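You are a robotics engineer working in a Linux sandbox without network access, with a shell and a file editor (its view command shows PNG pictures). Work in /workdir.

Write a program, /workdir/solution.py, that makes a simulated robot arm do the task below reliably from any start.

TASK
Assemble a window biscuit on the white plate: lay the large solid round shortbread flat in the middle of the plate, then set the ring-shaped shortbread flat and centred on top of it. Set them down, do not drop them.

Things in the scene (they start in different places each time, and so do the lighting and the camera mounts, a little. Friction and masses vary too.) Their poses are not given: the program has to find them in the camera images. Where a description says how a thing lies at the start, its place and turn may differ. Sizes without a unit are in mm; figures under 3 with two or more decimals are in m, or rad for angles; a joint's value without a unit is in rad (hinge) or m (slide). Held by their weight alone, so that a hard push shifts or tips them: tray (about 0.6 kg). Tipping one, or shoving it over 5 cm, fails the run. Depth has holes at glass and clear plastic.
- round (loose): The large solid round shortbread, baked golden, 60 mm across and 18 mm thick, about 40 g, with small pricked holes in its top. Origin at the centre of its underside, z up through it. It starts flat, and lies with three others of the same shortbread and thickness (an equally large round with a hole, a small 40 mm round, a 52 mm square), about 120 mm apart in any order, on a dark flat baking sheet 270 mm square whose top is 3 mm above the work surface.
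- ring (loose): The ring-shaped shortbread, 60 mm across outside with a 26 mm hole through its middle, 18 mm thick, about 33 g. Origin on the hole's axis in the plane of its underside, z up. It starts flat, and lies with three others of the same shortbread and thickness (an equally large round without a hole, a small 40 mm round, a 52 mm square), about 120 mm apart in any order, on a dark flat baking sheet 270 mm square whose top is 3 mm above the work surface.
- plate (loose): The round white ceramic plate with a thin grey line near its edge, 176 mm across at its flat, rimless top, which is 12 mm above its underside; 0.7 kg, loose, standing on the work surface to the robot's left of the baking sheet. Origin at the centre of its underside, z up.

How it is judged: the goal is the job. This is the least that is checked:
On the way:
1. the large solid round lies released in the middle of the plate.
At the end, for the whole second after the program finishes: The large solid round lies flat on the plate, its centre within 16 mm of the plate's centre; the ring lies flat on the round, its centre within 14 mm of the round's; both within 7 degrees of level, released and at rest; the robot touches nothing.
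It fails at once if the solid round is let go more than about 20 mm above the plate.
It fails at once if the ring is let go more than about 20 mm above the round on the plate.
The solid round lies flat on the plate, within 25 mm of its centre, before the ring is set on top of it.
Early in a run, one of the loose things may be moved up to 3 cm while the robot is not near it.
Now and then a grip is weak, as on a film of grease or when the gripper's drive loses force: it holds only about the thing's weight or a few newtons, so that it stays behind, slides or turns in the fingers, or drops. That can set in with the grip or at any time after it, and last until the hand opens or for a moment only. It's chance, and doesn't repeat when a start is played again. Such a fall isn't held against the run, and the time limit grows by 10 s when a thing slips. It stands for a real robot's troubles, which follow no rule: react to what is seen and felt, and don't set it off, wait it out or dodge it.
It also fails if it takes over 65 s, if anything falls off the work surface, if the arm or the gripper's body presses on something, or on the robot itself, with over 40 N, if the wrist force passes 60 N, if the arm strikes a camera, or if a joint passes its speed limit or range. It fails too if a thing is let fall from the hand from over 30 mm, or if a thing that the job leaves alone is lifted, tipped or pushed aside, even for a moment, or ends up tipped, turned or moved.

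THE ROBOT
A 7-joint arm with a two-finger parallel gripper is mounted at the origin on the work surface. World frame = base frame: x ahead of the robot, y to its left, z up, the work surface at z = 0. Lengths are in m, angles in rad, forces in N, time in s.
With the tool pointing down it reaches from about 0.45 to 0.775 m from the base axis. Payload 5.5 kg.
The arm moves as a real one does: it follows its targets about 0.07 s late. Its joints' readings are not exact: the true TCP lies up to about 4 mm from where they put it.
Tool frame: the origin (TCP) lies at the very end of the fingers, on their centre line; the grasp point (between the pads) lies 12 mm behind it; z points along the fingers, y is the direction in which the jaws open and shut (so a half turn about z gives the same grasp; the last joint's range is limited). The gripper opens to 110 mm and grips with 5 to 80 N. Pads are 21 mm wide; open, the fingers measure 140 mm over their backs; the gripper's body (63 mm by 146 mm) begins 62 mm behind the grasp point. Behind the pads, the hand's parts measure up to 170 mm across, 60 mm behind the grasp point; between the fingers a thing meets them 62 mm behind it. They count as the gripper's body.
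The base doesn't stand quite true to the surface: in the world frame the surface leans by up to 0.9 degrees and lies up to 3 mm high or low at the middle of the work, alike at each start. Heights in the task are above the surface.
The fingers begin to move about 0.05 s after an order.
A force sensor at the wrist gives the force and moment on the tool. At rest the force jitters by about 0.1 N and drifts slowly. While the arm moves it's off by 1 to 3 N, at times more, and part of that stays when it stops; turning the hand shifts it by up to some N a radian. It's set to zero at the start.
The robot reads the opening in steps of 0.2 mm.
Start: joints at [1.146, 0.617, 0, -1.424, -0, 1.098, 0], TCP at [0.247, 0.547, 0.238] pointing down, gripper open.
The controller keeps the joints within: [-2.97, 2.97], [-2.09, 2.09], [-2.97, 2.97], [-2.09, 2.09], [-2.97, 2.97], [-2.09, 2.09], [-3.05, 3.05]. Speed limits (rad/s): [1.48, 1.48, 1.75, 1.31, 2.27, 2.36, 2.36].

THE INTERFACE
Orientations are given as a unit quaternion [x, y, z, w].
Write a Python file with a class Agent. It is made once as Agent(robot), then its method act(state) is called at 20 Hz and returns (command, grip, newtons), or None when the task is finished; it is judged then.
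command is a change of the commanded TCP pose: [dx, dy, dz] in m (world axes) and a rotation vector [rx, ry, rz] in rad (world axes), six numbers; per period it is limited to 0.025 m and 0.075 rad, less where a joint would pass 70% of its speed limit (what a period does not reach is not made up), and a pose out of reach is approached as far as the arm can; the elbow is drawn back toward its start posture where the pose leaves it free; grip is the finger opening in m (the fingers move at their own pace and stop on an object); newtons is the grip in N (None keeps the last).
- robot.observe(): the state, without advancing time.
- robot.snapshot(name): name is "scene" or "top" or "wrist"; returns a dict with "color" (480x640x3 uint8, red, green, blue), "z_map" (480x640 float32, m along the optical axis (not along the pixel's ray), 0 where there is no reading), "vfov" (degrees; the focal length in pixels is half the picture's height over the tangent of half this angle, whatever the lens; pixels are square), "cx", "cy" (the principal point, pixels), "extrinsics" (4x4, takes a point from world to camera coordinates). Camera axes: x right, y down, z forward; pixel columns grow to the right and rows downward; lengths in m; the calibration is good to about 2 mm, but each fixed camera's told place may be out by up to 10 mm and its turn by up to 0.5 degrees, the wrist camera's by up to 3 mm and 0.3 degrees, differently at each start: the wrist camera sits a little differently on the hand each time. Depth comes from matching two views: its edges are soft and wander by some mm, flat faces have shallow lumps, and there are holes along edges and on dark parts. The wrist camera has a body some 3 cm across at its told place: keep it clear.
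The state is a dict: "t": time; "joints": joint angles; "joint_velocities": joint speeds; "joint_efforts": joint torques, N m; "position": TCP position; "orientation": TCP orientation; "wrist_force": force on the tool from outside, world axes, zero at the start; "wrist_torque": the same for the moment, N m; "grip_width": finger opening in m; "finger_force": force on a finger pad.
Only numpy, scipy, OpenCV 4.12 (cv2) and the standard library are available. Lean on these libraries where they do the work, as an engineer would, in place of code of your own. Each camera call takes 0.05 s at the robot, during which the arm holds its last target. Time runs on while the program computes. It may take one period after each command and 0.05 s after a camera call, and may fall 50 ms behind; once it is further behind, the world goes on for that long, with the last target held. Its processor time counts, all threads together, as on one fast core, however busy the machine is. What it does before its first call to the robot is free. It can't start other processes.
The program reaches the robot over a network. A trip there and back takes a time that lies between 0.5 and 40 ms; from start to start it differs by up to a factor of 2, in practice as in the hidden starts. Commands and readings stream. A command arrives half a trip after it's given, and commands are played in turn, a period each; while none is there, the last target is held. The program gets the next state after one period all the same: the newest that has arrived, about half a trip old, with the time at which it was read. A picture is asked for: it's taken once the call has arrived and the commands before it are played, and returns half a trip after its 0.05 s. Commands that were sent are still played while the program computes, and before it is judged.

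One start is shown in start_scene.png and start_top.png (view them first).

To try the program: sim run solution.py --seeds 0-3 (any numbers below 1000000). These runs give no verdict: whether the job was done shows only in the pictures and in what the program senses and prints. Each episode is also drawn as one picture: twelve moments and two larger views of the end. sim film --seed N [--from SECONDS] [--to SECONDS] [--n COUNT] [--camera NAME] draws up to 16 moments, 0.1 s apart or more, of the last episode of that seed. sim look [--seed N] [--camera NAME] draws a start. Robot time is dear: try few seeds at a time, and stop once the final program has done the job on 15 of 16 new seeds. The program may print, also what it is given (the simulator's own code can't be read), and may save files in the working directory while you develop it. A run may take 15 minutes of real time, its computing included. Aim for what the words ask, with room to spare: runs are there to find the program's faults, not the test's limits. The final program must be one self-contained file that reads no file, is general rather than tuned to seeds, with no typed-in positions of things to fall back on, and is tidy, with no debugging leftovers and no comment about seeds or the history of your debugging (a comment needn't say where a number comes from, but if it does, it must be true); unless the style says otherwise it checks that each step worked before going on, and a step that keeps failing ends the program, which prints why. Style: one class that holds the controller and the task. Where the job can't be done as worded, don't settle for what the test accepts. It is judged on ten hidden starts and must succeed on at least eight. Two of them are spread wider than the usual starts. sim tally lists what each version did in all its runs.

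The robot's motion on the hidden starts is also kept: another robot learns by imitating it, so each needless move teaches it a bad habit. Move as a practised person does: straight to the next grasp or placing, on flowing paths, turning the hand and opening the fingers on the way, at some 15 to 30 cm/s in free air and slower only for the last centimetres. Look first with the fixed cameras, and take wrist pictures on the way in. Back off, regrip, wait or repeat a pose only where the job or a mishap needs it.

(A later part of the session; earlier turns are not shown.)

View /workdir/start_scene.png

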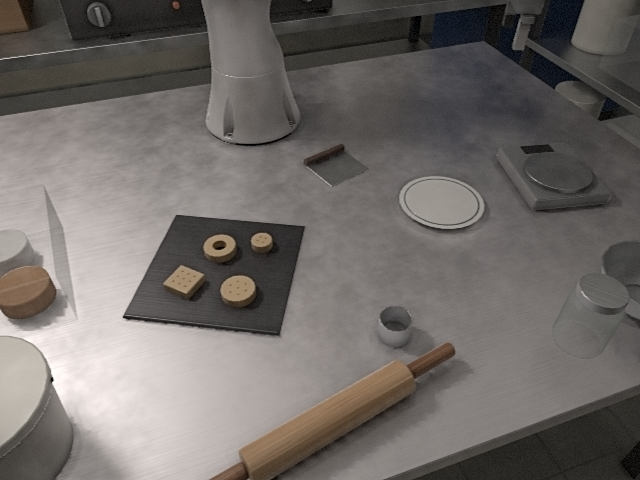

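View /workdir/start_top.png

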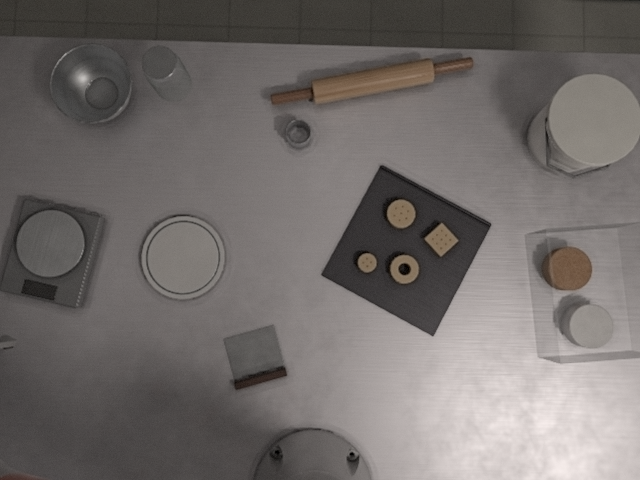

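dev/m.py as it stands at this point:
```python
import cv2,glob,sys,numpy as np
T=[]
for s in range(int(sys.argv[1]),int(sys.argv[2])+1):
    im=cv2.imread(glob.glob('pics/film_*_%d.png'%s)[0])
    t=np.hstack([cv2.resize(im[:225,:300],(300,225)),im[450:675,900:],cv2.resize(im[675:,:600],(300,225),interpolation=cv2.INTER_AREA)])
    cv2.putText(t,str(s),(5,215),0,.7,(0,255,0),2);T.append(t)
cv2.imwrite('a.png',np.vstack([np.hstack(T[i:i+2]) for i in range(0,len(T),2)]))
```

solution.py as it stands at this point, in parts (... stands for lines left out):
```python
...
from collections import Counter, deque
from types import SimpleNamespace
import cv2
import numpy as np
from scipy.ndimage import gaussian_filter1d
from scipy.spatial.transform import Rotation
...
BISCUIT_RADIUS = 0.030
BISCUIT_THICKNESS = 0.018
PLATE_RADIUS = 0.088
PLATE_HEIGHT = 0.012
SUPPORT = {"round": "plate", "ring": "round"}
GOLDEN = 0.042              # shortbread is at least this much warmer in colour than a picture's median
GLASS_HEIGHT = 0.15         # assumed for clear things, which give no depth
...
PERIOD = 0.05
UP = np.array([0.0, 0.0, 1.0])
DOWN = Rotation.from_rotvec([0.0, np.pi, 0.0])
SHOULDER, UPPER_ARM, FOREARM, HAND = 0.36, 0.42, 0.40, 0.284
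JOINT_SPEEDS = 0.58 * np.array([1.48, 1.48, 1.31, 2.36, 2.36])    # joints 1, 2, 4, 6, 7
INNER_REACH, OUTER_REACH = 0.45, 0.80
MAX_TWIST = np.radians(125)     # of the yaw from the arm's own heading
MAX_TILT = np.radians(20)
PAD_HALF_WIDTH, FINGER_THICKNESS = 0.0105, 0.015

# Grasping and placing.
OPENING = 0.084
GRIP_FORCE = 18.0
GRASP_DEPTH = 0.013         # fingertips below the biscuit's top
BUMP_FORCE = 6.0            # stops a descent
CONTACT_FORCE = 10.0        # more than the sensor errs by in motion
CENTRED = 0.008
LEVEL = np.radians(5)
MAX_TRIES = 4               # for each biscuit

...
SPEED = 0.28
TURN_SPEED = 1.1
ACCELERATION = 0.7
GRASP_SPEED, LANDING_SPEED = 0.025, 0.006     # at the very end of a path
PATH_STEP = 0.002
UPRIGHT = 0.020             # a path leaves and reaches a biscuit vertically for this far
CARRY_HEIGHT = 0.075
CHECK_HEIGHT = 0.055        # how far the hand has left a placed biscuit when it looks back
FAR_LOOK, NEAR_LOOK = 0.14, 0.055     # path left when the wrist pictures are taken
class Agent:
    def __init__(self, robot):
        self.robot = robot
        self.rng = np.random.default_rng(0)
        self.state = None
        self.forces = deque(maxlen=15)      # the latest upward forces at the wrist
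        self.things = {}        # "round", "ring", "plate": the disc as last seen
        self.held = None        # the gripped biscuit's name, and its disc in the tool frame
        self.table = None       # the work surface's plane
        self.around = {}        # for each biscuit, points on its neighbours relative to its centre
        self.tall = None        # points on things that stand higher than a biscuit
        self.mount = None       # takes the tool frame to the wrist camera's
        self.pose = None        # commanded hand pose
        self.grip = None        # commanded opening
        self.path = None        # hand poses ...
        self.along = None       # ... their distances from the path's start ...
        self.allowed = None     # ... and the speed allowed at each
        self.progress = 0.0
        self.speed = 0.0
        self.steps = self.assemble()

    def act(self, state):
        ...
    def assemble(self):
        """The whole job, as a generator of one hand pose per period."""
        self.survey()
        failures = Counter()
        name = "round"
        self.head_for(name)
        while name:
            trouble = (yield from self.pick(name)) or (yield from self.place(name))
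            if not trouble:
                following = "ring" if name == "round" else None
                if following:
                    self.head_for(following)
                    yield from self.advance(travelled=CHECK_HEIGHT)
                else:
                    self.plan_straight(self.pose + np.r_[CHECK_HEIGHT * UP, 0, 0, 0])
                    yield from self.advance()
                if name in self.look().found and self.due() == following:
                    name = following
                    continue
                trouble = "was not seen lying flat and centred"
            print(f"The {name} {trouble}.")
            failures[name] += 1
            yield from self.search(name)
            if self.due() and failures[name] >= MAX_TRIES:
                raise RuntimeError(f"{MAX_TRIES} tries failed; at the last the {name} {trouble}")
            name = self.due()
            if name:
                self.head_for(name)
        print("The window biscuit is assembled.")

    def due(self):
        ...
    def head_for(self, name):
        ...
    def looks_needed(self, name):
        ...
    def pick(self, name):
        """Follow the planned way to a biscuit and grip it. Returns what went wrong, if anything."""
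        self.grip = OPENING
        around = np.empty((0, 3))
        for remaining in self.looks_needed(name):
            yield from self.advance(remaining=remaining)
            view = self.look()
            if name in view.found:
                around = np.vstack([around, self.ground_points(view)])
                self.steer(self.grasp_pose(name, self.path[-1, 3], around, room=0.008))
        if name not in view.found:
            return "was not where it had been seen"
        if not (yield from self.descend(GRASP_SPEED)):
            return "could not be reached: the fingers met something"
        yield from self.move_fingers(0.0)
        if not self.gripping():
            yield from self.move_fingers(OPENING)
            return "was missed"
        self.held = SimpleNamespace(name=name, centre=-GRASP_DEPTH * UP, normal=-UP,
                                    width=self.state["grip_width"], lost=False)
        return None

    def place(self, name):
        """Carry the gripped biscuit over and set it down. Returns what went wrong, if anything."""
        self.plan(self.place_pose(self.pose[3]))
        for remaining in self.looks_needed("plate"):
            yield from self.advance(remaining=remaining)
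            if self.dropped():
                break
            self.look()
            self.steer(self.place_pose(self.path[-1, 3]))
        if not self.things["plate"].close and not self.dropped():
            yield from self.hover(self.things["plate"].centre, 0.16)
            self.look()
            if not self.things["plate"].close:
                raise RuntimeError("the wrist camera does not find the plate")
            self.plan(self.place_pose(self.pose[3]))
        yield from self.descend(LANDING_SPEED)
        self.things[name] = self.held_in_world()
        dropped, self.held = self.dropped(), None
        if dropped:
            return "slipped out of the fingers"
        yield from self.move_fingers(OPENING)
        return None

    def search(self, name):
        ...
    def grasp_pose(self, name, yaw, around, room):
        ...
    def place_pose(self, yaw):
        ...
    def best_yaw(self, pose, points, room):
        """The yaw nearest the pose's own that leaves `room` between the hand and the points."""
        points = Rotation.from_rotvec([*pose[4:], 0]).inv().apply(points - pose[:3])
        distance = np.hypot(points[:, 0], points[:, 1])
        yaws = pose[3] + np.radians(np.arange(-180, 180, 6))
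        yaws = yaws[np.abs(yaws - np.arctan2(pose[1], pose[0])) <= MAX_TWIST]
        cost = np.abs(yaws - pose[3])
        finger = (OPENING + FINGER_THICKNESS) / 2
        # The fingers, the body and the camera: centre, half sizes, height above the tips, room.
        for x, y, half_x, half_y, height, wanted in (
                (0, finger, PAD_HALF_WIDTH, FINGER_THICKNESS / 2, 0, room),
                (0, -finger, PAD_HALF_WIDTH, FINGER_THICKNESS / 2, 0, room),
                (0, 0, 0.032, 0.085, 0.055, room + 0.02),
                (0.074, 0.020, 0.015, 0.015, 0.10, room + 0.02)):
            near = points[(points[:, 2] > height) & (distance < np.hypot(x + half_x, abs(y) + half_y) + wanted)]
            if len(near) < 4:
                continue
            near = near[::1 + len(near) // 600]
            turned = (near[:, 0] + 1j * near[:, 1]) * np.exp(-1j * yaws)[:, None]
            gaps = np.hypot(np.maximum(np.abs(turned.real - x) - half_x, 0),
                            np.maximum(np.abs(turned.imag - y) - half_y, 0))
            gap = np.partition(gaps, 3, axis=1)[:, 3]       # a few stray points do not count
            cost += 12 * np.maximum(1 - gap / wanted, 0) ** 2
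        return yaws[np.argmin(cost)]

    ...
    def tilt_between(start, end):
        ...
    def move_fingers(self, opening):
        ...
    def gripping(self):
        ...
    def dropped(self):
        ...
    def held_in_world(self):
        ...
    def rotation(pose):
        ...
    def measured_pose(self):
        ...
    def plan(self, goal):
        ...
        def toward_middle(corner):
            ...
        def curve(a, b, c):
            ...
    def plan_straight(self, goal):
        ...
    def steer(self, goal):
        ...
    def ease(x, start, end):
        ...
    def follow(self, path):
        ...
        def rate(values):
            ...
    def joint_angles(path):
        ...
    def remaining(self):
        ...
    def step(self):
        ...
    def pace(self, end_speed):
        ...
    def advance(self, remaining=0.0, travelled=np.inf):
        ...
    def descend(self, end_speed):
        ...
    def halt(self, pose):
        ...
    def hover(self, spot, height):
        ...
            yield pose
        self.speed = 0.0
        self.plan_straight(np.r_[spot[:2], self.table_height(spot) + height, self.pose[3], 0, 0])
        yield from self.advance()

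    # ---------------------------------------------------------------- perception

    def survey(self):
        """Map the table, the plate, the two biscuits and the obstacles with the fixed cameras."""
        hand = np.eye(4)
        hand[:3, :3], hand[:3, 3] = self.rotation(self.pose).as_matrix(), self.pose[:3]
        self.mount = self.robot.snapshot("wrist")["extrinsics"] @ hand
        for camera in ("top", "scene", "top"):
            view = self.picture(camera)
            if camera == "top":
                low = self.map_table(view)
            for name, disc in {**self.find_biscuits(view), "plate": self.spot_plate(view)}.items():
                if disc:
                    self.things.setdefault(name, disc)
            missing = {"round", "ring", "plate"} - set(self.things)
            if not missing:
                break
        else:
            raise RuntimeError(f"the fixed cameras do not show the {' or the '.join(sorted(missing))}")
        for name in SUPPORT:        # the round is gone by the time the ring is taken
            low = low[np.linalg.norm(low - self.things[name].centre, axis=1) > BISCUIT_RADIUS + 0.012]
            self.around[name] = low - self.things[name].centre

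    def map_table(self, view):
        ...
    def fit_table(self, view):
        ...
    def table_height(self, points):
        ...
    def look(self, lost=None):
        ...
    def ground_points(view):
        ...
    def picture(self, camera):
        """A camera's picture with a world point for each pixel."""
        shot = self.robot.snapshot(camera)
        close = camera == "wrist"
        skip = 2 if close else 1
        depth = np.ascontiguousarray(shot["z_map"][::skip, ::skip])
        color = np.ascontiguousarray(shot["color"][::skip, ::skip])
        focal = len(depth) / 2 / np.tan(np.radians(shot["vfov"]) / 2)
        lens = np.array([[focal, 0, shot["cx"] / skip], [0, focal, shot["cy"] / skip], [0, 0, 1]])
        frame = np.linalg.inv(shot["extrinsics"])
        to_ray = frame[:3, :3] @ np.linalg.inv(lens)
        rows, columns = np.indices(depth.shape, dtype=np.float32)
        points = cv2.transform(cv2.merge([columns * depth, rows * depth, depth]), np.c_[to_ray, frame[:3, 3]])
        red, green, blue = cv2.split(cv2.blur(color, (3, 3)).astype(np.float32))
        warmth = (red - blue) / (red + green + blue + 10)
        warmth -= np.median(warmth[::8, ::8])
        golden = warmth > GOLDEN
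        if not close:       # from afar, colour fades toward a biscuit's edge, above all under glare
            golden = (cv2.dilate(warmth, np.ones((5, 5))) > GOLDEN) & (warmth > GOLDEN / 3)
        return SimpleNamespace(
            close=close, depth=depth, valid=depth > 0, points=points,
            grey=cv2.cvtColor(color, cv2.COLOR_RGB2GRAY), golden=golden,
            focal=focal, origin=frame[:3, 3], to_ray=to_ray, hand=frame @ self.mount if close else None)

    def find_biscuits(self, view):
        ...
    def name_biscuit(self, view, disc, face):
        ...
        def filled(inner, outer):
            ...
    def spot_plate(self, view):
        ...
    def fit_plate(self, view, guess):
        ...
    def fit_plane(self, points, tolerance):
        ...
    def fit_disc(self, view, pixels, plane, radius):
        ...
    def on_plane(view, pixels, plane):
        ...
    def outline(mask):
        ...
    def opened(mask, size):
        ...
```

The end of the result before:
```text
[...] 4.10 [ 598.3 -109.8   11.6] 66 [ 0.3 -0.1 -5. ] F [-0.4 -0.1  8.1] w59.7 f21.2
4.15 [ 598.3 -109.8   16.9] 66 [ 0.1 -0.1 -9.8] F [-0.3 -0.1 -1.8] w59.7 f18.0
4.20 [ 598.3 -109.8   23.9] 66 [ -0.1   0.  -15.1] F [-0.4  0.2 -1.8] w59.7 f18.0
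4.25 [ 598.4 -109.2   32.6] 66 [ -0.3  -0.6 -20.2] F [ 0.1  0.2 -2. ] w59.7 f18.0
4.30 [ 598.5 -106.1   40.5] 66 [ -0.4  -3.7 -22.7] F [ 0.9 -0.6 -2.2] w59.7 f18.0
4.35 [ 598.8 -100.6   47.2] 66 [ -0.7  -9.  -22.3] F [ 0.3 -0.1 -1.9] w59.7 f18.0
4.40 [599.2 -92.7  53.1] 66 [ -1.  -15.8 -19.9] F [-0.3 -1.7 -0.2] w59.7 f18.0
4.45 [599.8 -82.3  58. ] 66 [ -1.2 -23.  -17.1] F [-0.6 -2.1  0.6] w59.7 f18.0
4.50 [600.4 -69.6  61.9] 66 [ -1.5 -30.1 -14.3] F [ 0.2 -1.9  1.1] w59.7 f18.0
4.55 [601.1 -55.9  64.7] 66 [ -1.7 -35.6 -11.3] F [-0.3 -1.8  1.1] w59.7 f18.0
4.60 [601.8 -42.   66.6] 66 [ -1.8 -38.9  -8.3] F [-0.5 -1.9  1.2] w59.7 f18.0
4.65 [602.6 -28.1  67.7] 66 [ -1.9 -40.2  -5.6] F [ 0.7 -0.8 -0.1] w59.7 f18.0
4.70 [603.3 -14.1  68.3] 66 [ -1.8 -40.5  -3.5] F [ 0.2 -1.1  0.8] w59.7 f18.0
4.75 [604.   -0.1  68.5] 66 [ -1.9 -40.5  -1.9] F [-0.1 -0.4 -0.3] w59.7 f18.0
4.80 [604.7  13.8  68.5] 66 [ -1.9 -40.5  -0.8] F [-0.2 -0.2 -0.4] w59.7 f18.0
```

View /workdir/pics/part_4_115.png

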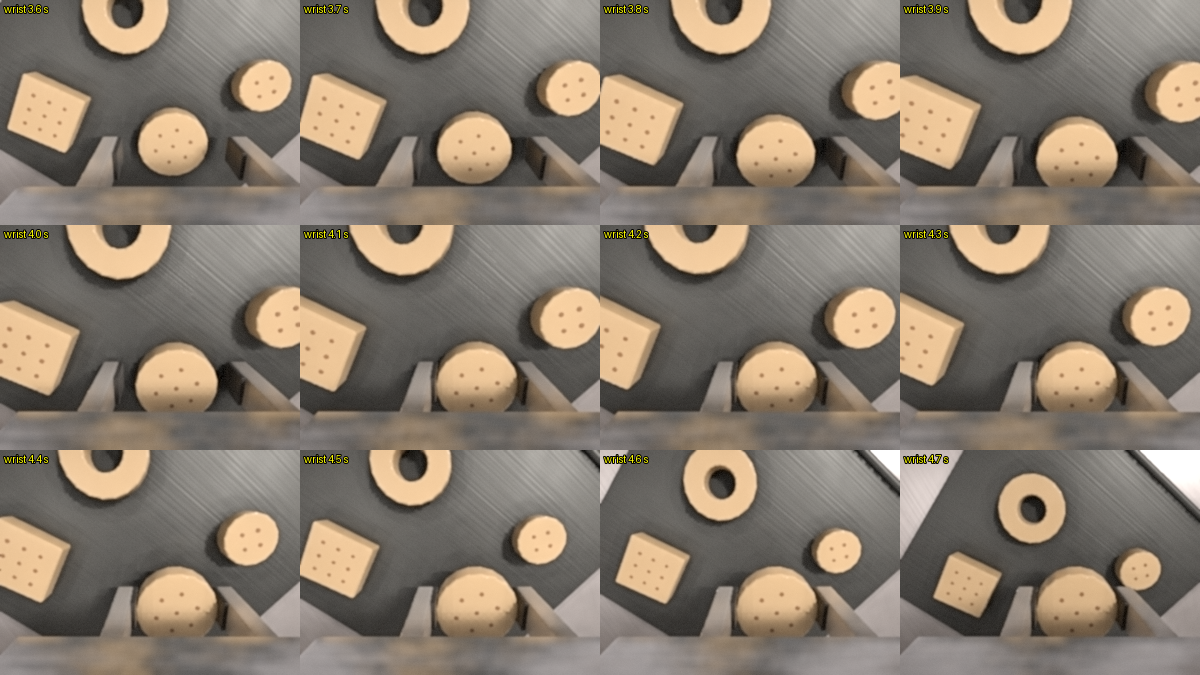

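```bash
cd /workdir; cat > dev/cal.py <<'E'
import sys;sys.path.insert(0,'.')
import pickle,glob,numpy as np
from solution import *
np.set_printoptions(precision=1,suppress=True)
class R:
    def snapshot(s,n): return s.d
rows=[];ims=[]
for k in range(22):
    shots,log=pickle.load(open('data/r%d.pkl'%k,'rb'));r=R();a=Agent(r);a.state=log[0][0];a.pose=a.measured_pose()
    hand=np.eye(4);hand[:3,:3],hand[:3,3]=a.rotation(a.pose).as_matrix(),a.pose[:3];a.mount=shots[0][2]['extrinsics']@hand
    r.d=shots[0][2];v=a.picture('wrist');T=np.linalg.inv(v.hand);P=v.points@T[:3,:3].T+T[:3,3];o=[]
    for sg in (1,-1):
        y=P[...,1]*sg
        side=v.valid&(y>.057)&(y<.072)&(P[...,2]>-.035)&(P[...,2]<-.008)&(abs(P[...,0]+.0105)<.007)
        x0=np.median(P[side][:,0])
        fin=v.valid&(y>.045)&(y<.08)&(abs(P[...,2])<.02)&(abs(P[...,0])<.03)
        cols=np.nonzero(fin.any(0))[0];top=fin.argmax(0)[cols];sel=top<=top.min()+3
        px=np.c_[cols[sel],top[sel]-.5]
        pl=SimpleNamespace(centre=v.hand[:3,:3]@[x0,0,0]+v.hand[:3,3],normal=v.hand[:3,0])
        E=a.on_plane(v,px,pl)@T[:3,:3].T+T[:3,3]
        o+=[x0,np.median(E[:,2]),np.percentile(P[side|(fin&(abs(P[...,0]-x0)<.001))][:,2],98)]
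    zs=[]
    for n,t,d,th,h in shots[2:]:
        if n=='wrist':
            r.d=d;F=a.find_biscuits(a.picture(n))
            if 'round' in F: zs.append(F['round'].centre)
            if len(zs)==2:break
    rows.append(np.r_[o,zs[-1]]*1e3);print(k,rows[-1])
    if k in(21,4):
        im=cv2.applyColorMap(np.clip((P[...,0]+.02)*8000,0,255).astype('u1'),cv2.COLORMAP_TURBO)*(v.valid&(P[...,2]<.03))[...,None]
        ims.append(np.hstack([shots[0][2]['color'][:,:,::-1],cv2.resize(im,(640,480),interpolation=0)]))
cv2.imwrite('dev/a.png',np.vstack(ims))
A=np.array(rows)
for nm,c in (('none',0*A[:,0]),('edge',(A[:,1]+A[:,4])/2),('pct',(A[:,2]+A[:,5])/2)):
    X=np.c_[A[:,6:8],np.ones(len(A))];z=A[:,8]+c;co=np.linalg.lstsq(X,z,rcond=None)[0];print(nm,c.mean(),c.std(),(z-X@co).std(),z-X@co)
E
python3 dev/cal.py
```

View /workdir/dev/a.png

```text
0 [ -9.4  -2.4  -2.9  -9.7  -1.7  -3.2 526.2 -96.7  22.8]
1 [  -9.2   -1.9   -4.2   -9.1   -0.5   -3.4  484.5 -213.2   23.4]
2 [-11.    0.9  -0.6 -11.1   1.9   0.4 641.5  14.2  21.2]
3 [ -9.4  -2.4  -2.9  -9.7  -1.7  -3.2 526.1 -97.   23. ]
4 [ -10.8   -2.1   -4.   -10.5   -1.8   -3.1  674.6 -209.4   25.8]
5 [  -8.4   -0.2   -2.3   -8.1    0.1   -1.8  566.3 -129.5   22.2]
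6 [-12.6   0.8  -0.9 -12.1  -0.1  -1.6 692.  -97.2  22.8]
7 [-10.4  -2.9  -2.9 -10.4  -3.1  -4.7 449.3 -15.   22.5]
8 [ -10.3   -1.    -3.3  -10.6   -2.    -3.1  506.3 -132.2   22.5]
9 [ -10.6   -1.6   -2.4  -10.3   -1.3   -2.5  680.6 -158.8   25. ]
10 [  -8.7    0.7   -1.7   -9.    -0.1   -1.   655.8 -265.3   23. ]
11 [ -10.    -1.9   -2.3   -9.7   -1.6   -3.7  550.1 -201.7   23.5]
12 [  -9.4   -2.3   -3.3   -9.1   -0.4   -2.6  699.8 -142.3   24.9]
13 [-10.6  -1.7  -2.6 -10.2  -1.1  -4.2 585.3 -38.8  23.7]
14 [  -8.4   -0.3   -1.8   -8.3   -0.4   -2.9  556.9 -157.2   22.7]
15 [-11.6  -2.2  -3.  -11.3  -1.8  -3.8 663.3 -31.7  25.3]
16 [-10.6  -1.7  -2.6 -10.2  -1.1  -4.2 585.2 -38.6  23.7]
17 [  -8.4   -0.3   -1.8   -8.3   -0.4   -2.9  556.7 -157.1   22.6]
18 [ -9.1  -2.4  -4.   -8.9  -3.1  -4.7 489.6  10.2  22.6]
19 [ -12.5   -2.5   -4.4  -12.1   -3.5   -4.8  535.7 -244.2   24.6]
20 [ -11.    -2.4   -5.3  -11.1   -3.    -4.4  598.5 -230.9   25.5]
21 [ -11.5    3.2    0.6  -11.1    3.6    0.4  598.1 -110.    19.4]
none 0.0 0.0 1.3077430584101102 [ 0.   0.2 -1.7  0.1  1.5 -1.  -1.   0.6 -0.4  0.9 -1.6 -0.   0.8  0.9
 -0.7  2.1  0.9 -0.7  0.6  0.9  1.5 -3.9]
edge -1.1210623976411922 1.5014894638700975 0.4194642429987687 [-0.5  1.1  0.1 -0.4  0.1  0.2 -0.4 -0.5 -0.1 -0.1 -0.5 -0.3 -0.3  0.5
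  0.3  0.4  0.5  0.3 -0.5 -0.4  0.   0.4]
pct -2.8098013855156174 1.3027824633685328 0.34317824970562016 [ 0.1  0.3  0.1  0.2  0.3 -0.1 -0.4  0.3 -0.2  0.6 -0.2  0.3 -0.3  0.1
  0.1  0.5  0.   0.1 -0.6 -0.1 -0.3 -0.8]
```

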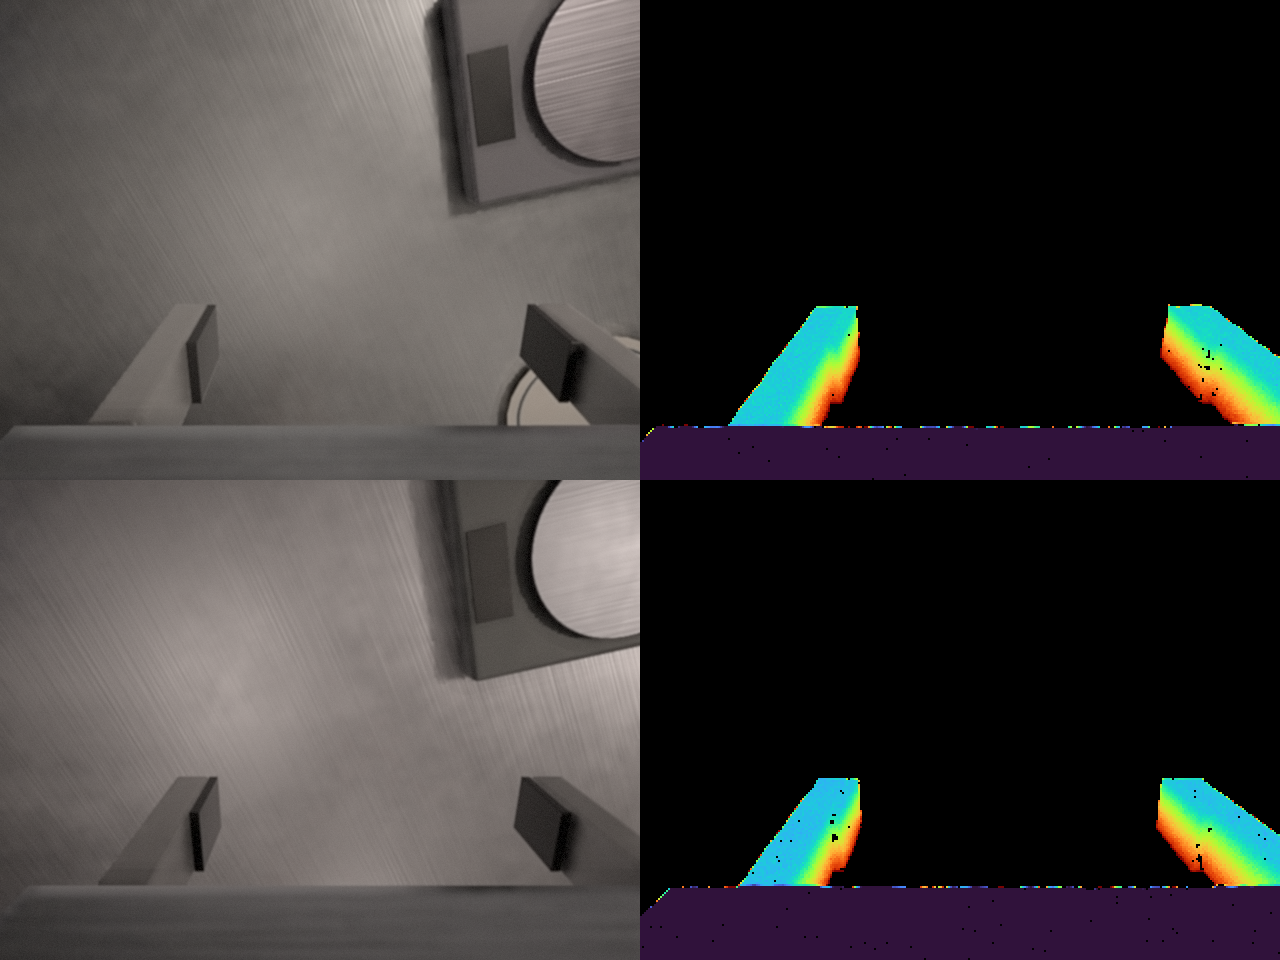

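```bash
cd /workdir; python3 - <<'E'
s=open('solution.py').read()
def rep(a,b):
    global s
    assert s.count(a)==1,a
    s=s.replace(a,b)
rep('''        hand = np.eye(4)
        hand[:3, :3], hand[:3, 3] = self.rotation(self.pose).as_matrix(), self.pose[:3]
        self.mount = self.robot.snapshot("wrist")["extrinsics"] @ hand
''','')
rep("        self.survey()\n","        self.calibrate()\n        self.survey()\n")
rep("takes the tool frame to the wrist camera's\n","takes the tool frame to the wrist camera's, as told\n        self.mount_error = np.zeros(3)      # where that puts the true TCP, in the tool frame\n")
rep("GRASP_DEPTH = 0.013 ","GRASP_DEPTH = 0.012 ")
rep('''    def survey(self):
''','''    def calibrate(self):
        """Correct the wrist camera's told place by where it sees the open fingers.

        Its error can be as large as the gap left between the fingertips and the sheet.
        """
        view = self.picture("wrist")
        to_tool = np.linalg.inv(view.hand)[:3]
        x, y, z = cv2.split(cv2.transform(view.points, to_tool))
        corners = []
        for side in (1, -1):
            out = side * y - self.state["grip_width"] / 2
            finger = view.valid & (out > -0.01) & (out < 0.025) & (np.abs(x) < 0.03) & (np.abs(z) < 0.02)
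            flank = finger & (out > 0.002) & (out < 0.017) & (z < -0.008) & (np.abs(x + PAD_HALF_WIDTH) < 0.007)
            if flank.sum() < 30:
                raise RuntimeError("the wrist camera does not show the fingers")
            flank_x = np.median(x[flank])
            flank_y = np.mean(np.percentile(y[finger & (np.abs(x - flank_x) < 0.001)], [5, 95]))
            # The tip is the finger's upper edge in the picture; depth loses about a pixel of it.
            columns = np.nonzero(finger.any(axis=0))[0]
            rows = finger.argmax(axis=0)[columns]
            edge = np.c_[columns, rows - 1.5][rows <= np.percentile(rows, 10) + 2]
            plane = SimpleNamespace(centre=view.hand[:3] @ [flank_x, 0, 0, 1], normal=view.hand[:3, 0])
            tip_z = np.median(self.on_plane(view, edge, plane) @ to_tool[2, :3]) + to_tool[2, 3]
            corners.append([flank_x + PAD_HALF_WIDTH, flank_y, tip_z])
        self.mount_error = np.clip(np.mean(corners, axis=0), -0.006, 0.006)

    def survey(self):
''')
rep('''        frame = np.linalg.inv(shot["extrinsics"])
''','''        frame, hand = np.linalg.inv(shot["extrinsics"]), None
        if close:
            if self.mount is None:      # the first picture is taken at rest
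                hand = np.eye(4)
                hand[:3, :3], hand[:3, 3] = self.rotation(self.pose).as_matrix(), self.pose[:3]
                self.mount = shot["extrinsics"] @ hand
            hand = frame @ self.mount
            frame[:3, 3] -= hand[:3, :3] @ self.mount_error
''')
rep("hand=frame @ self.mount if close else None)","hand=hand)")
open('solution.py','w').write(s)
E
cat > dev/cal2.py <<'E'
import sys;sys.path.insert(0,'.')
import pickle,glob,numpy as np
from solution import *
np.set_printoptions(precision=1,suppress=True)
class R:
    def snapshot(s,n): return s.d
rows=[];ims=[]
for k in range(22):
    shots,log=pickle.load(open('data/r%d.pkl'%k,'rb'));r=R();a=Agent(r);a.state=log[0][0];a.pose=a.measured_pose()
    r.d=shots[0][2];a.calibrate();zs=[];hy=None
    for n,t,d,th,h in shots[2:]:
        if n=='wrist':
            r.d=d;v=a.picture(n);F=a.find_biscuits(v)
            if 'round' in F and not h and len(zs)<2:
                zs.append(F['round'].centre)
                if len(zs)==2 and k in (2,4,6,9,12,19,20,21):
                    g=a.ground_points(v)-zs[-1];im=np.zeros((480,480,3),'u1');hh=(g[:,2]+GRASP_DEPTH)*1e3
                    for p,q in zip(g,hh): cv2.circle(im,(int(240-p[1]*1500),int(240-p[0]*1500)),1,(0,0,255) if q>0 else (0,255,255) if q>-2 else (0,200,0) if q>-3.5 else (90,90,90),-1)
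                    ims.append(im)
            if 'round' in F and h and hy is None: hy=(np.linalg.inv(v.hand)@np.r_[F['round'].centre,1])[1]
    rows.append(zs[-1]*1e3);print(k,a.mount_error*1e3,'held y',hy and round(hy*1e3,1))
A=np.array(rows);X=np.c_[A[:,:2],np.ones(len(A))];co=np.linalg.lstsq(X,A[:,2],rcond=None)[0];print(A[:,2]-X@co,A[-1])
cv2.imwrite('dev/a.png',np.vstack([np.hstack(ims[:4]),np.hstack(ims[4:])]))
E
python3 dev/cal2.py
```

View /workdir/dev/a.png

```text
0 [0.9 2.  0. ] held y -0.1
1 [ 1.3 -0.8  0.4] held y -0.4
2 [-0.7  0.1  2.9] held y 0.2
3 [0.9 2.  0. ] held y 0.1
4 [-0.3 -0.2 -0.6] held y 0.1
5 [ 2.2 -0.4  1.4] held y 0.1
6 [-2.  -0.8  1.6] held y 0.1
7 [ 0.  -0.9 -1.5] held y 0.2
8 [-0.1  0.7 -0.1] held y 0.3
9 [-0.  -1.2 -0. ] held y 0.6
10 [1.6 1.8 1.9] held y 0.4
11 [ 0.6  1.1 -0.4] held y -0.3
12 [ 1.1 -0.6  0. ] held y -0.0
13 [-0.  -1.4 -0. ] held y -0.1
14 [ 2.1 -0.7  1.2] held y -0.1
15 [-1.1  0.2 -0.6] held y 0.1
16 [-0.  -1.4 -0. ] held y -0.0
17 [ 2.1 -0.7  1.2] held y -0.3
18 [ 1.6  0.5 -0.7] held y 0.0
19 [-1.9  0.3 -1.1] held y 0.2
20 [-0.5  2.7 -0.9] held y 0.5
21 [-1.   0.1  4.8] held y 0.1
[-0.1  0.9  0.2  0.   0.1  0.1 -0.5 -0.7 -0.4 -0.1 -0.4 -0.5 -0.3  0.3
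  0.3  0.4  0.3  0.2 -0.1 -0.1  0.2  0.3] [ 597.8 -110.9   24.2]
```

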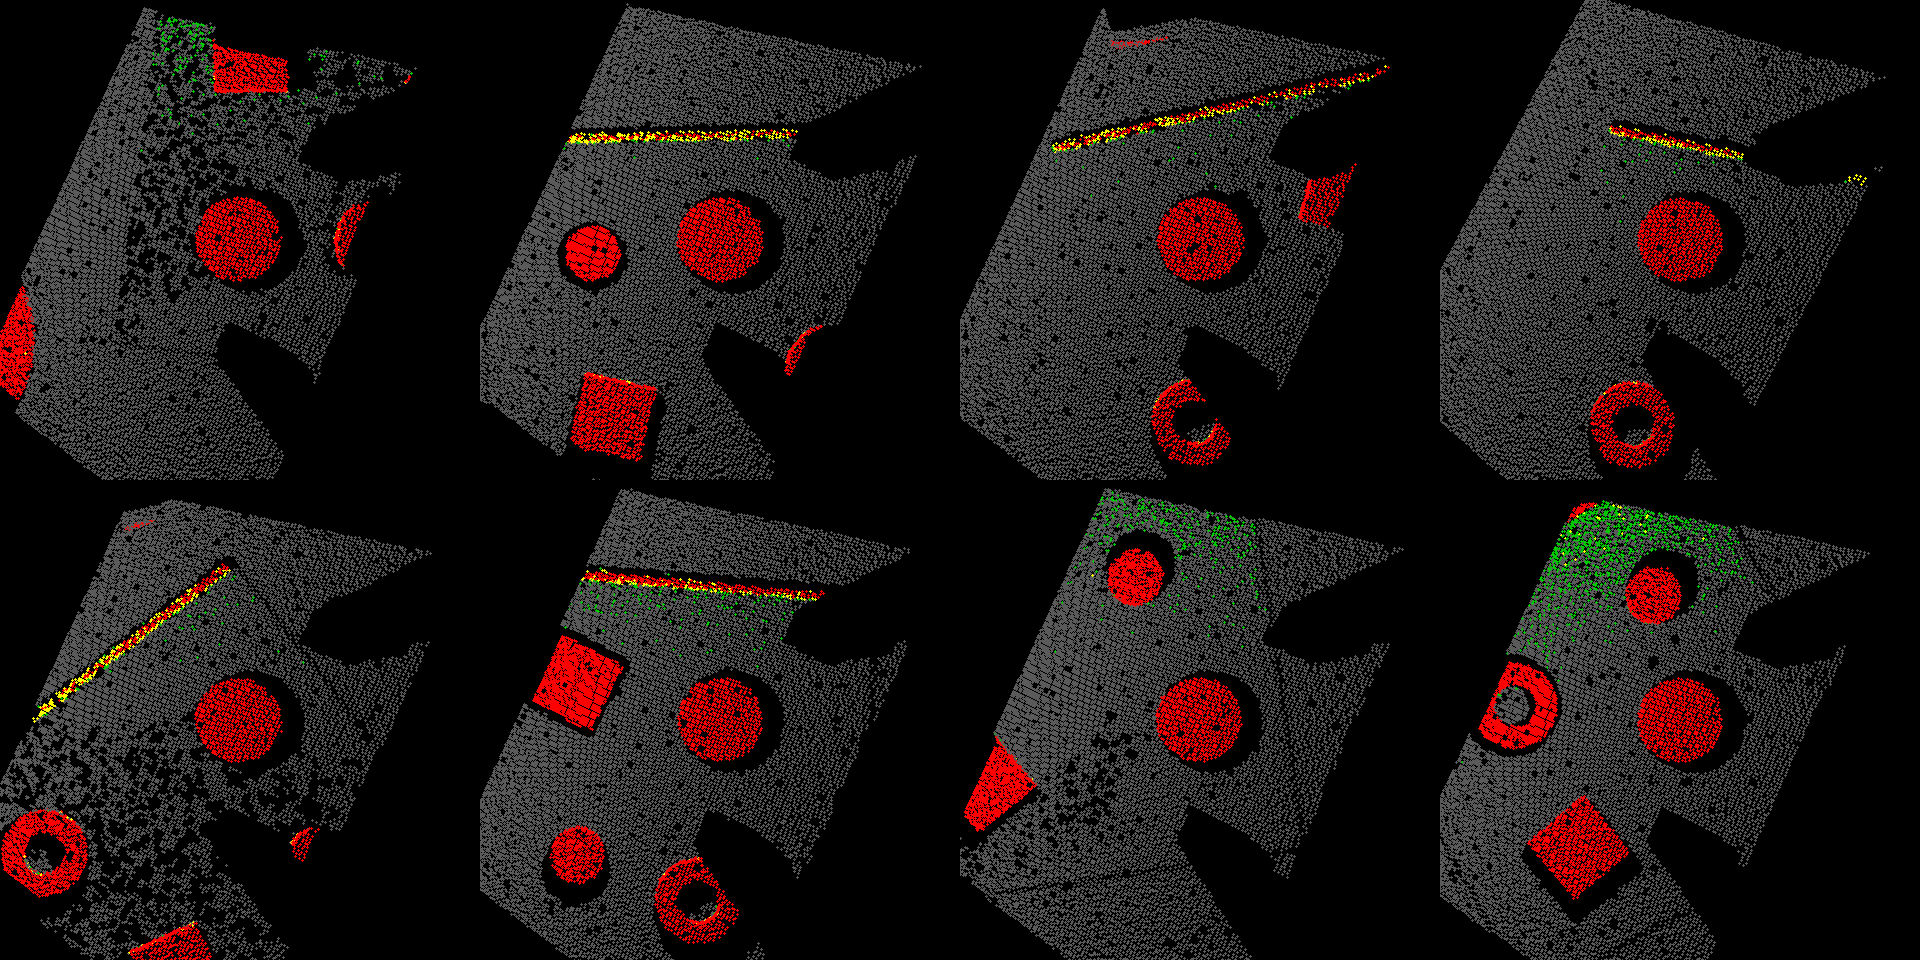

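```bash
cd /workdir; python3 - <<'E'
s=open('solution.py').read()
def rep(a,b):
    global s
    assert s.count(a)==1,a
    s=s.replace(a,b)
s=s.replace("FINGER_THICKNESS / 2, 0, room)","FINGER_THICKNESS / 2, -0.002, room)")
rep("centre, half sizes, height above the tips, room.","centre, half sizes, the height above the\n        # fingertips from which a point is in their way, and the room wanted.")
rep('''        around = np.empty((0, 3))
        for remaining''','''        seen = []
        for remaining''')
rep('''                around = np.vstack([around, self.ground_points(view)])
''','''                seen.append(self.ground_points(view))
                around = np.vstack([self.things[name].centre + self.around[name], *seen])
''')
rep('''                raise RuntimeError("the wrist camera does not show the fingers")
''','''                continue
''')
rep('''        self.mount_error = np.clip(np.mean(corners, axis=0), -0.006, 0.006)
''','''        if len(corners) == 2:
            self.mount_error = np.clip(np.mean(corners, axis=0), -0.006, 0.006)
        else:
            print("The wrist camera does not show both fingers; its told place is used.")
''')
open('solution.py','w').write(s)
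E
cat solution.py dev/devtail.py > dev/dev.py; sim run dev/dev.py --seeds 115 | cut -c1-200; sim run solution.py --seeds 200-207 | grep -v -E 'drawn|printed'; sim tally | tail -3
```

```text
seed 115: ran (13.11 s)
  peaks (forces smoothed over 0.04 s; joint_speed as a share of its limit): {'wrist_N': 7.63, 'joint_speed': 0.42}
  printed:
    2.79 yaw66 ms29 {'ring': '[607.    0.3  24.4] n1 a1.00', 'round': '[ 597.8 -111.2   23.6] n1 a0.81'} plate [618.  271.3   5.5] n1 a0.98 held None
    3.23 yaw66 ms41 {'ring': '[607.7   0.2  25. ] n1 a0.69', 'round': '[ 597.9 -110.9   24.1] n1 a1.00'} plate [618.  271.3   5.5] n1 a0.98 held None
    5.35 yaw66 ms24 {} plate [605.4 255.3  15.7] n1 a0.62 held [ -0.6   0.2 -12.4] n1 a0.00
    5.73 yaw66 ms22 {} plate [604.1 253.6  15. ] n1 a0.73 held [ -0.2   0.  -12.3] n1 a0.00
    7.17 yaw66 ms30 {'round': '[604.  253.3  32.4] n1 a1.00'} plate [603.9 253.8  14.9] n1 a0.83 held None
    8.05 yaw66 ms18 {'ring': '[607.2   1.1  23.9] n1 a1.00'} plate [603.9 253.8  14.9] n1 a0.83 held None
    10.08 yaw66 ms43 {'round': '[604.2 252.5  32.6] n1 a0.73'} plate [604.1 253.8  15. ] n1 a0.75 held [ -0.3   0.3 -12.5] n1 a0.00
    11.71 yaw66 ms24 {'ring': '[604.  252.4  50.4] n1 a0.96'} plate [604.2 254.4  14.8] n1 a0.92 held None
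    The window biscuit is assembled.
    saved 22
seed 115 drawn, picture: /workdir/pics/film_44_115.png
1 run
seed 200: ran (14.8 s, 0.08 s of it while the program computed)
  peaks (forces smoothed over 0.04 s; joint_speed as a share of its limit): {'wrist_N': 7.09, 'joint_speed': 0.48}
    The window biscuit is assembled.
seed 201: ran (13.12 s, 0.07 s of it while the program computed)
  peaks (forces smoothed over 0.04 s; joint_speed as a share of its limit): {'wrist_N': 7.28, 'joint_speed': 0.43}
    The window biscuit is assembled.
seed 202: ran (14.98 s, 0.05 s of it while the program computed)
  peaks (forces smoothed over 0.04 s; joint_speed as a share of its limit): {'wrist_N': 7.29, 'joint_speed': 0.58}
    The window biscuit is assembled.
seed 203: ran (15.24 s, 0.07 s of it while the program computed)
  peaks (forces smoothed over 0.04 s; joint_speed as a share of its limit): {'wrist_N': 7.31, 'joint_speed': 0.53}
    The window biscuit is assembled.
seed 204: ran (13.54 s)
  peaks (forces smoothed over 0.04 s; joint_speed as a share of its limit): {'wrist_N': 7.52, 'joint_speed': 0.52}
    The window biscuit is assembled.
seed 205: ran (14.05 s, 0.07 s of it while the program computed)
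  peaks (forces smoothed over 0.04 s; joint_speed as a share of its limit): {'wrist_N': 7.45, 'joint_speed': 0.38}
    The window biscuit is assembled.
seed 206: ran (12.49 s)
  peaks (forces smoothed over 0.04 s; joint_speed as a share of its limit): {'wrist_N': 6.95, 'joint_speed': 0.35}
    The window biscuit is assembled.
seed 207: ran (14.19 s, 0.06 s of it while the program computed)
  peaks (forces smoothed over 0.04 s; joint_speed as a share of its limit): {'wrist_N': 7.34, 'joint_speed': 0.52}
    The window biscuit is assembled.
8 run
version 9, dev/dev.py: 1 runs, on seeds 115; peak wrist force 15 N, highest fall 0 mm, largest shift of a thing to be left alone 28 mm
version 10, dev/dev.py: 1 runs, on seeds 115; peak wrist force 8 N, highest fall 0 mm, largest shift of a thing to be left alone 0 mm
version 11, solution.py as it stands: 8 runs, on seeds 200-207; peak wrist force 8 N, highest fall 0 mm, largest shift of a thing to be left alone 0 mm
```

```bash
cd /workdir; sim run solution.py --seeds 208-215 | grep -v -E 'drawn|printed'; sim tally | tail -1; python3 dev/m.py 200 215; mv a.png dev/; rm -rf data/lock* __pycache__; mv data dev/; awk 'length>120' solution.py; grep -n -i -E "seed|debug|open\(" solution.py; grep -c '^class' solution.py; ls
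```

View /workdir/dev/a.png

```text
seed 208: ran (13.5 s, 0.06 s of it while the program computed)
  peaks (forces smoothed over 0.04 s; joint_speed as a share of its limit): {'wrist_N': 7.5, 'joint_speed': 0.48}
    The window biscuit is assembled.
seed 209: ran (15.97 s)
  peaks (forces smoothed over 0.04 s; joint_speed as a share of its limit): {'wrist_N': 7.01, 'joint_speed': 0.42}
    The window biscuit is assembled.
seed 210: ran (14.37 s, 0.07 s of it while the program computed)
  peaks (forces smoothed over 0.04 s; joint_speed as a share of its limit): {'wrist_N': 7.18, 'joint_speed': 0.53}
    The window biscuit is assembled.
seed 211: ran (14.51 s, 0.07 s of it while the program computed)
  peaks (forces smoothed over 0.04 s; joint_speed as a share of its limit): {'wrist_N': 7.55, 'joint_speed': 0.42}
    The window biscuit is assembled.
seed 212: ran (14.17 s)
  peaks (forces smoothed over 0.04 s; joint_speed as a share of its limit): {'wrist_N': 7.43, 'joint_speed': 0.51}
    The window biscuit is assembled.
seed 213: ran (14.77 s)
  peaks (forces smoothed over 0.04 s; joint_speed as a share of its limit): {'wrist_N': 7.56, 'joint_speed': 0.44}
    The window biscuit is assembled.
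seed 214: ran (15.62 s)
  peaks (forces smoothed over 0.04 s; joint_speed as a share of its limit): {'wrist_N': 7.41, 'joint_speed': 0.45}
    The window biscuit is assembled.
seed 215: ran (15.64 s, 0.07 s of it while the program computed)
  peaks (forces smoothed over 0.04 s; joint_speed as a share of its limit): {'wrist_N': 7.25, 'joint_speed': 0.44}
    The window biscuit is assembled.
8 run
version 11, solution.py as it stands: 16 runs, on seeds 200-215; peak wrist force 8 N, highest fall 0 mm, largest shift of a thing to be left alone 0 mm
1
dev
pics
solution.py
start_scene.png
start_top.png
```

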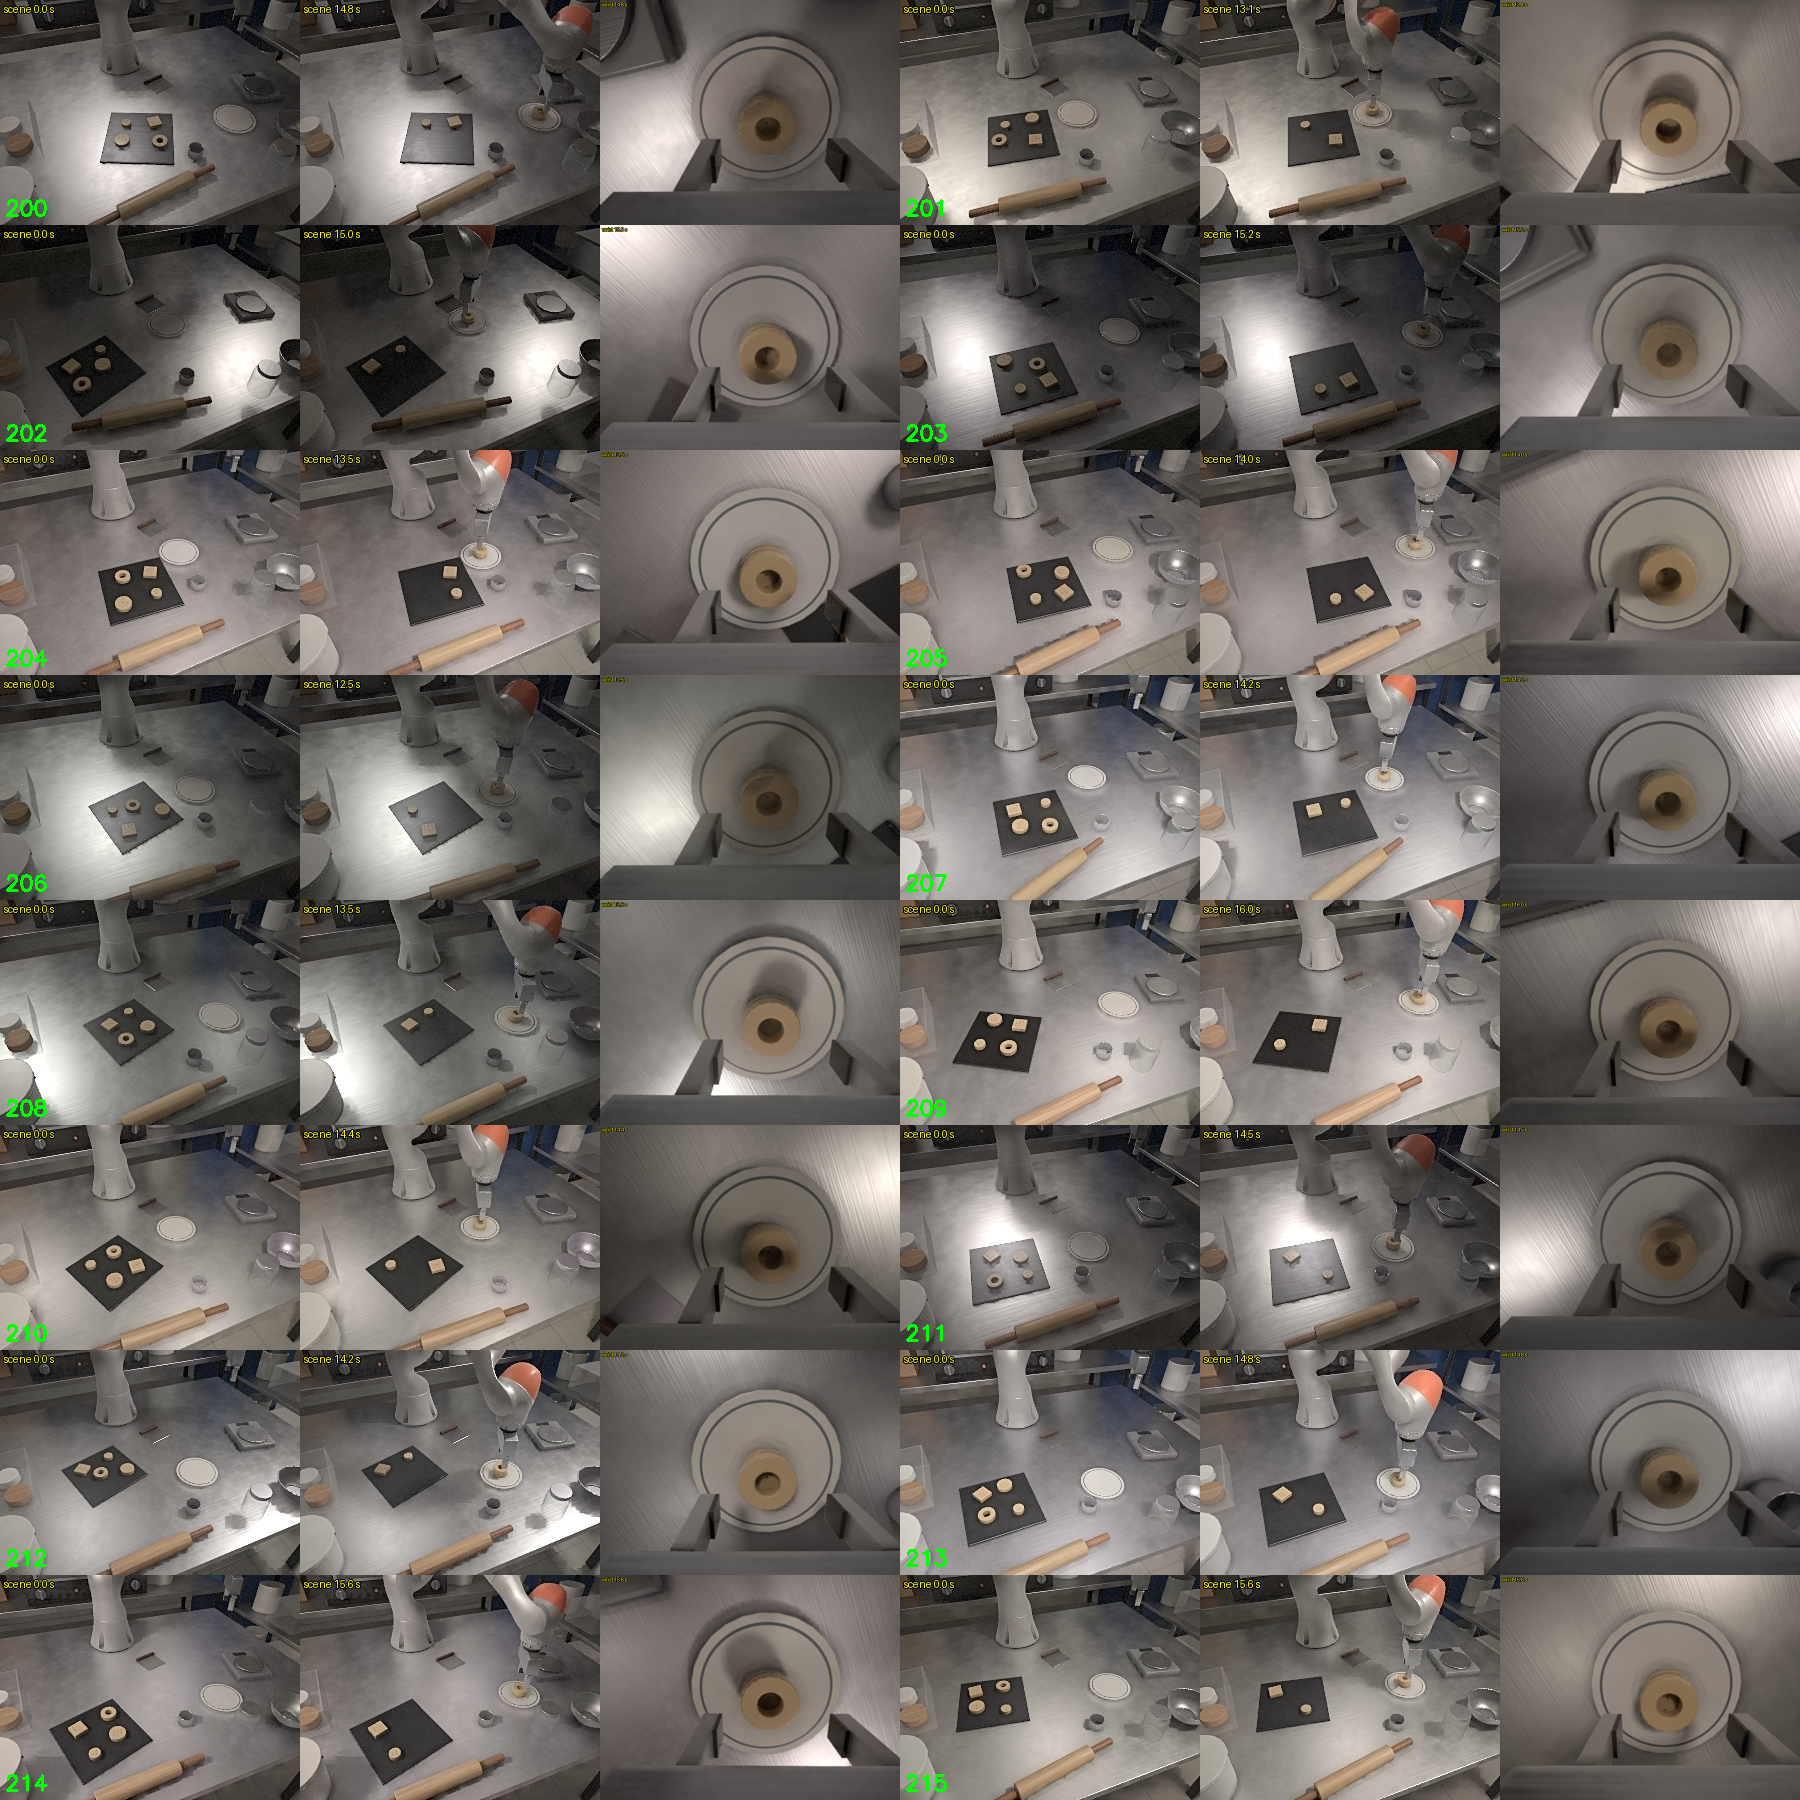

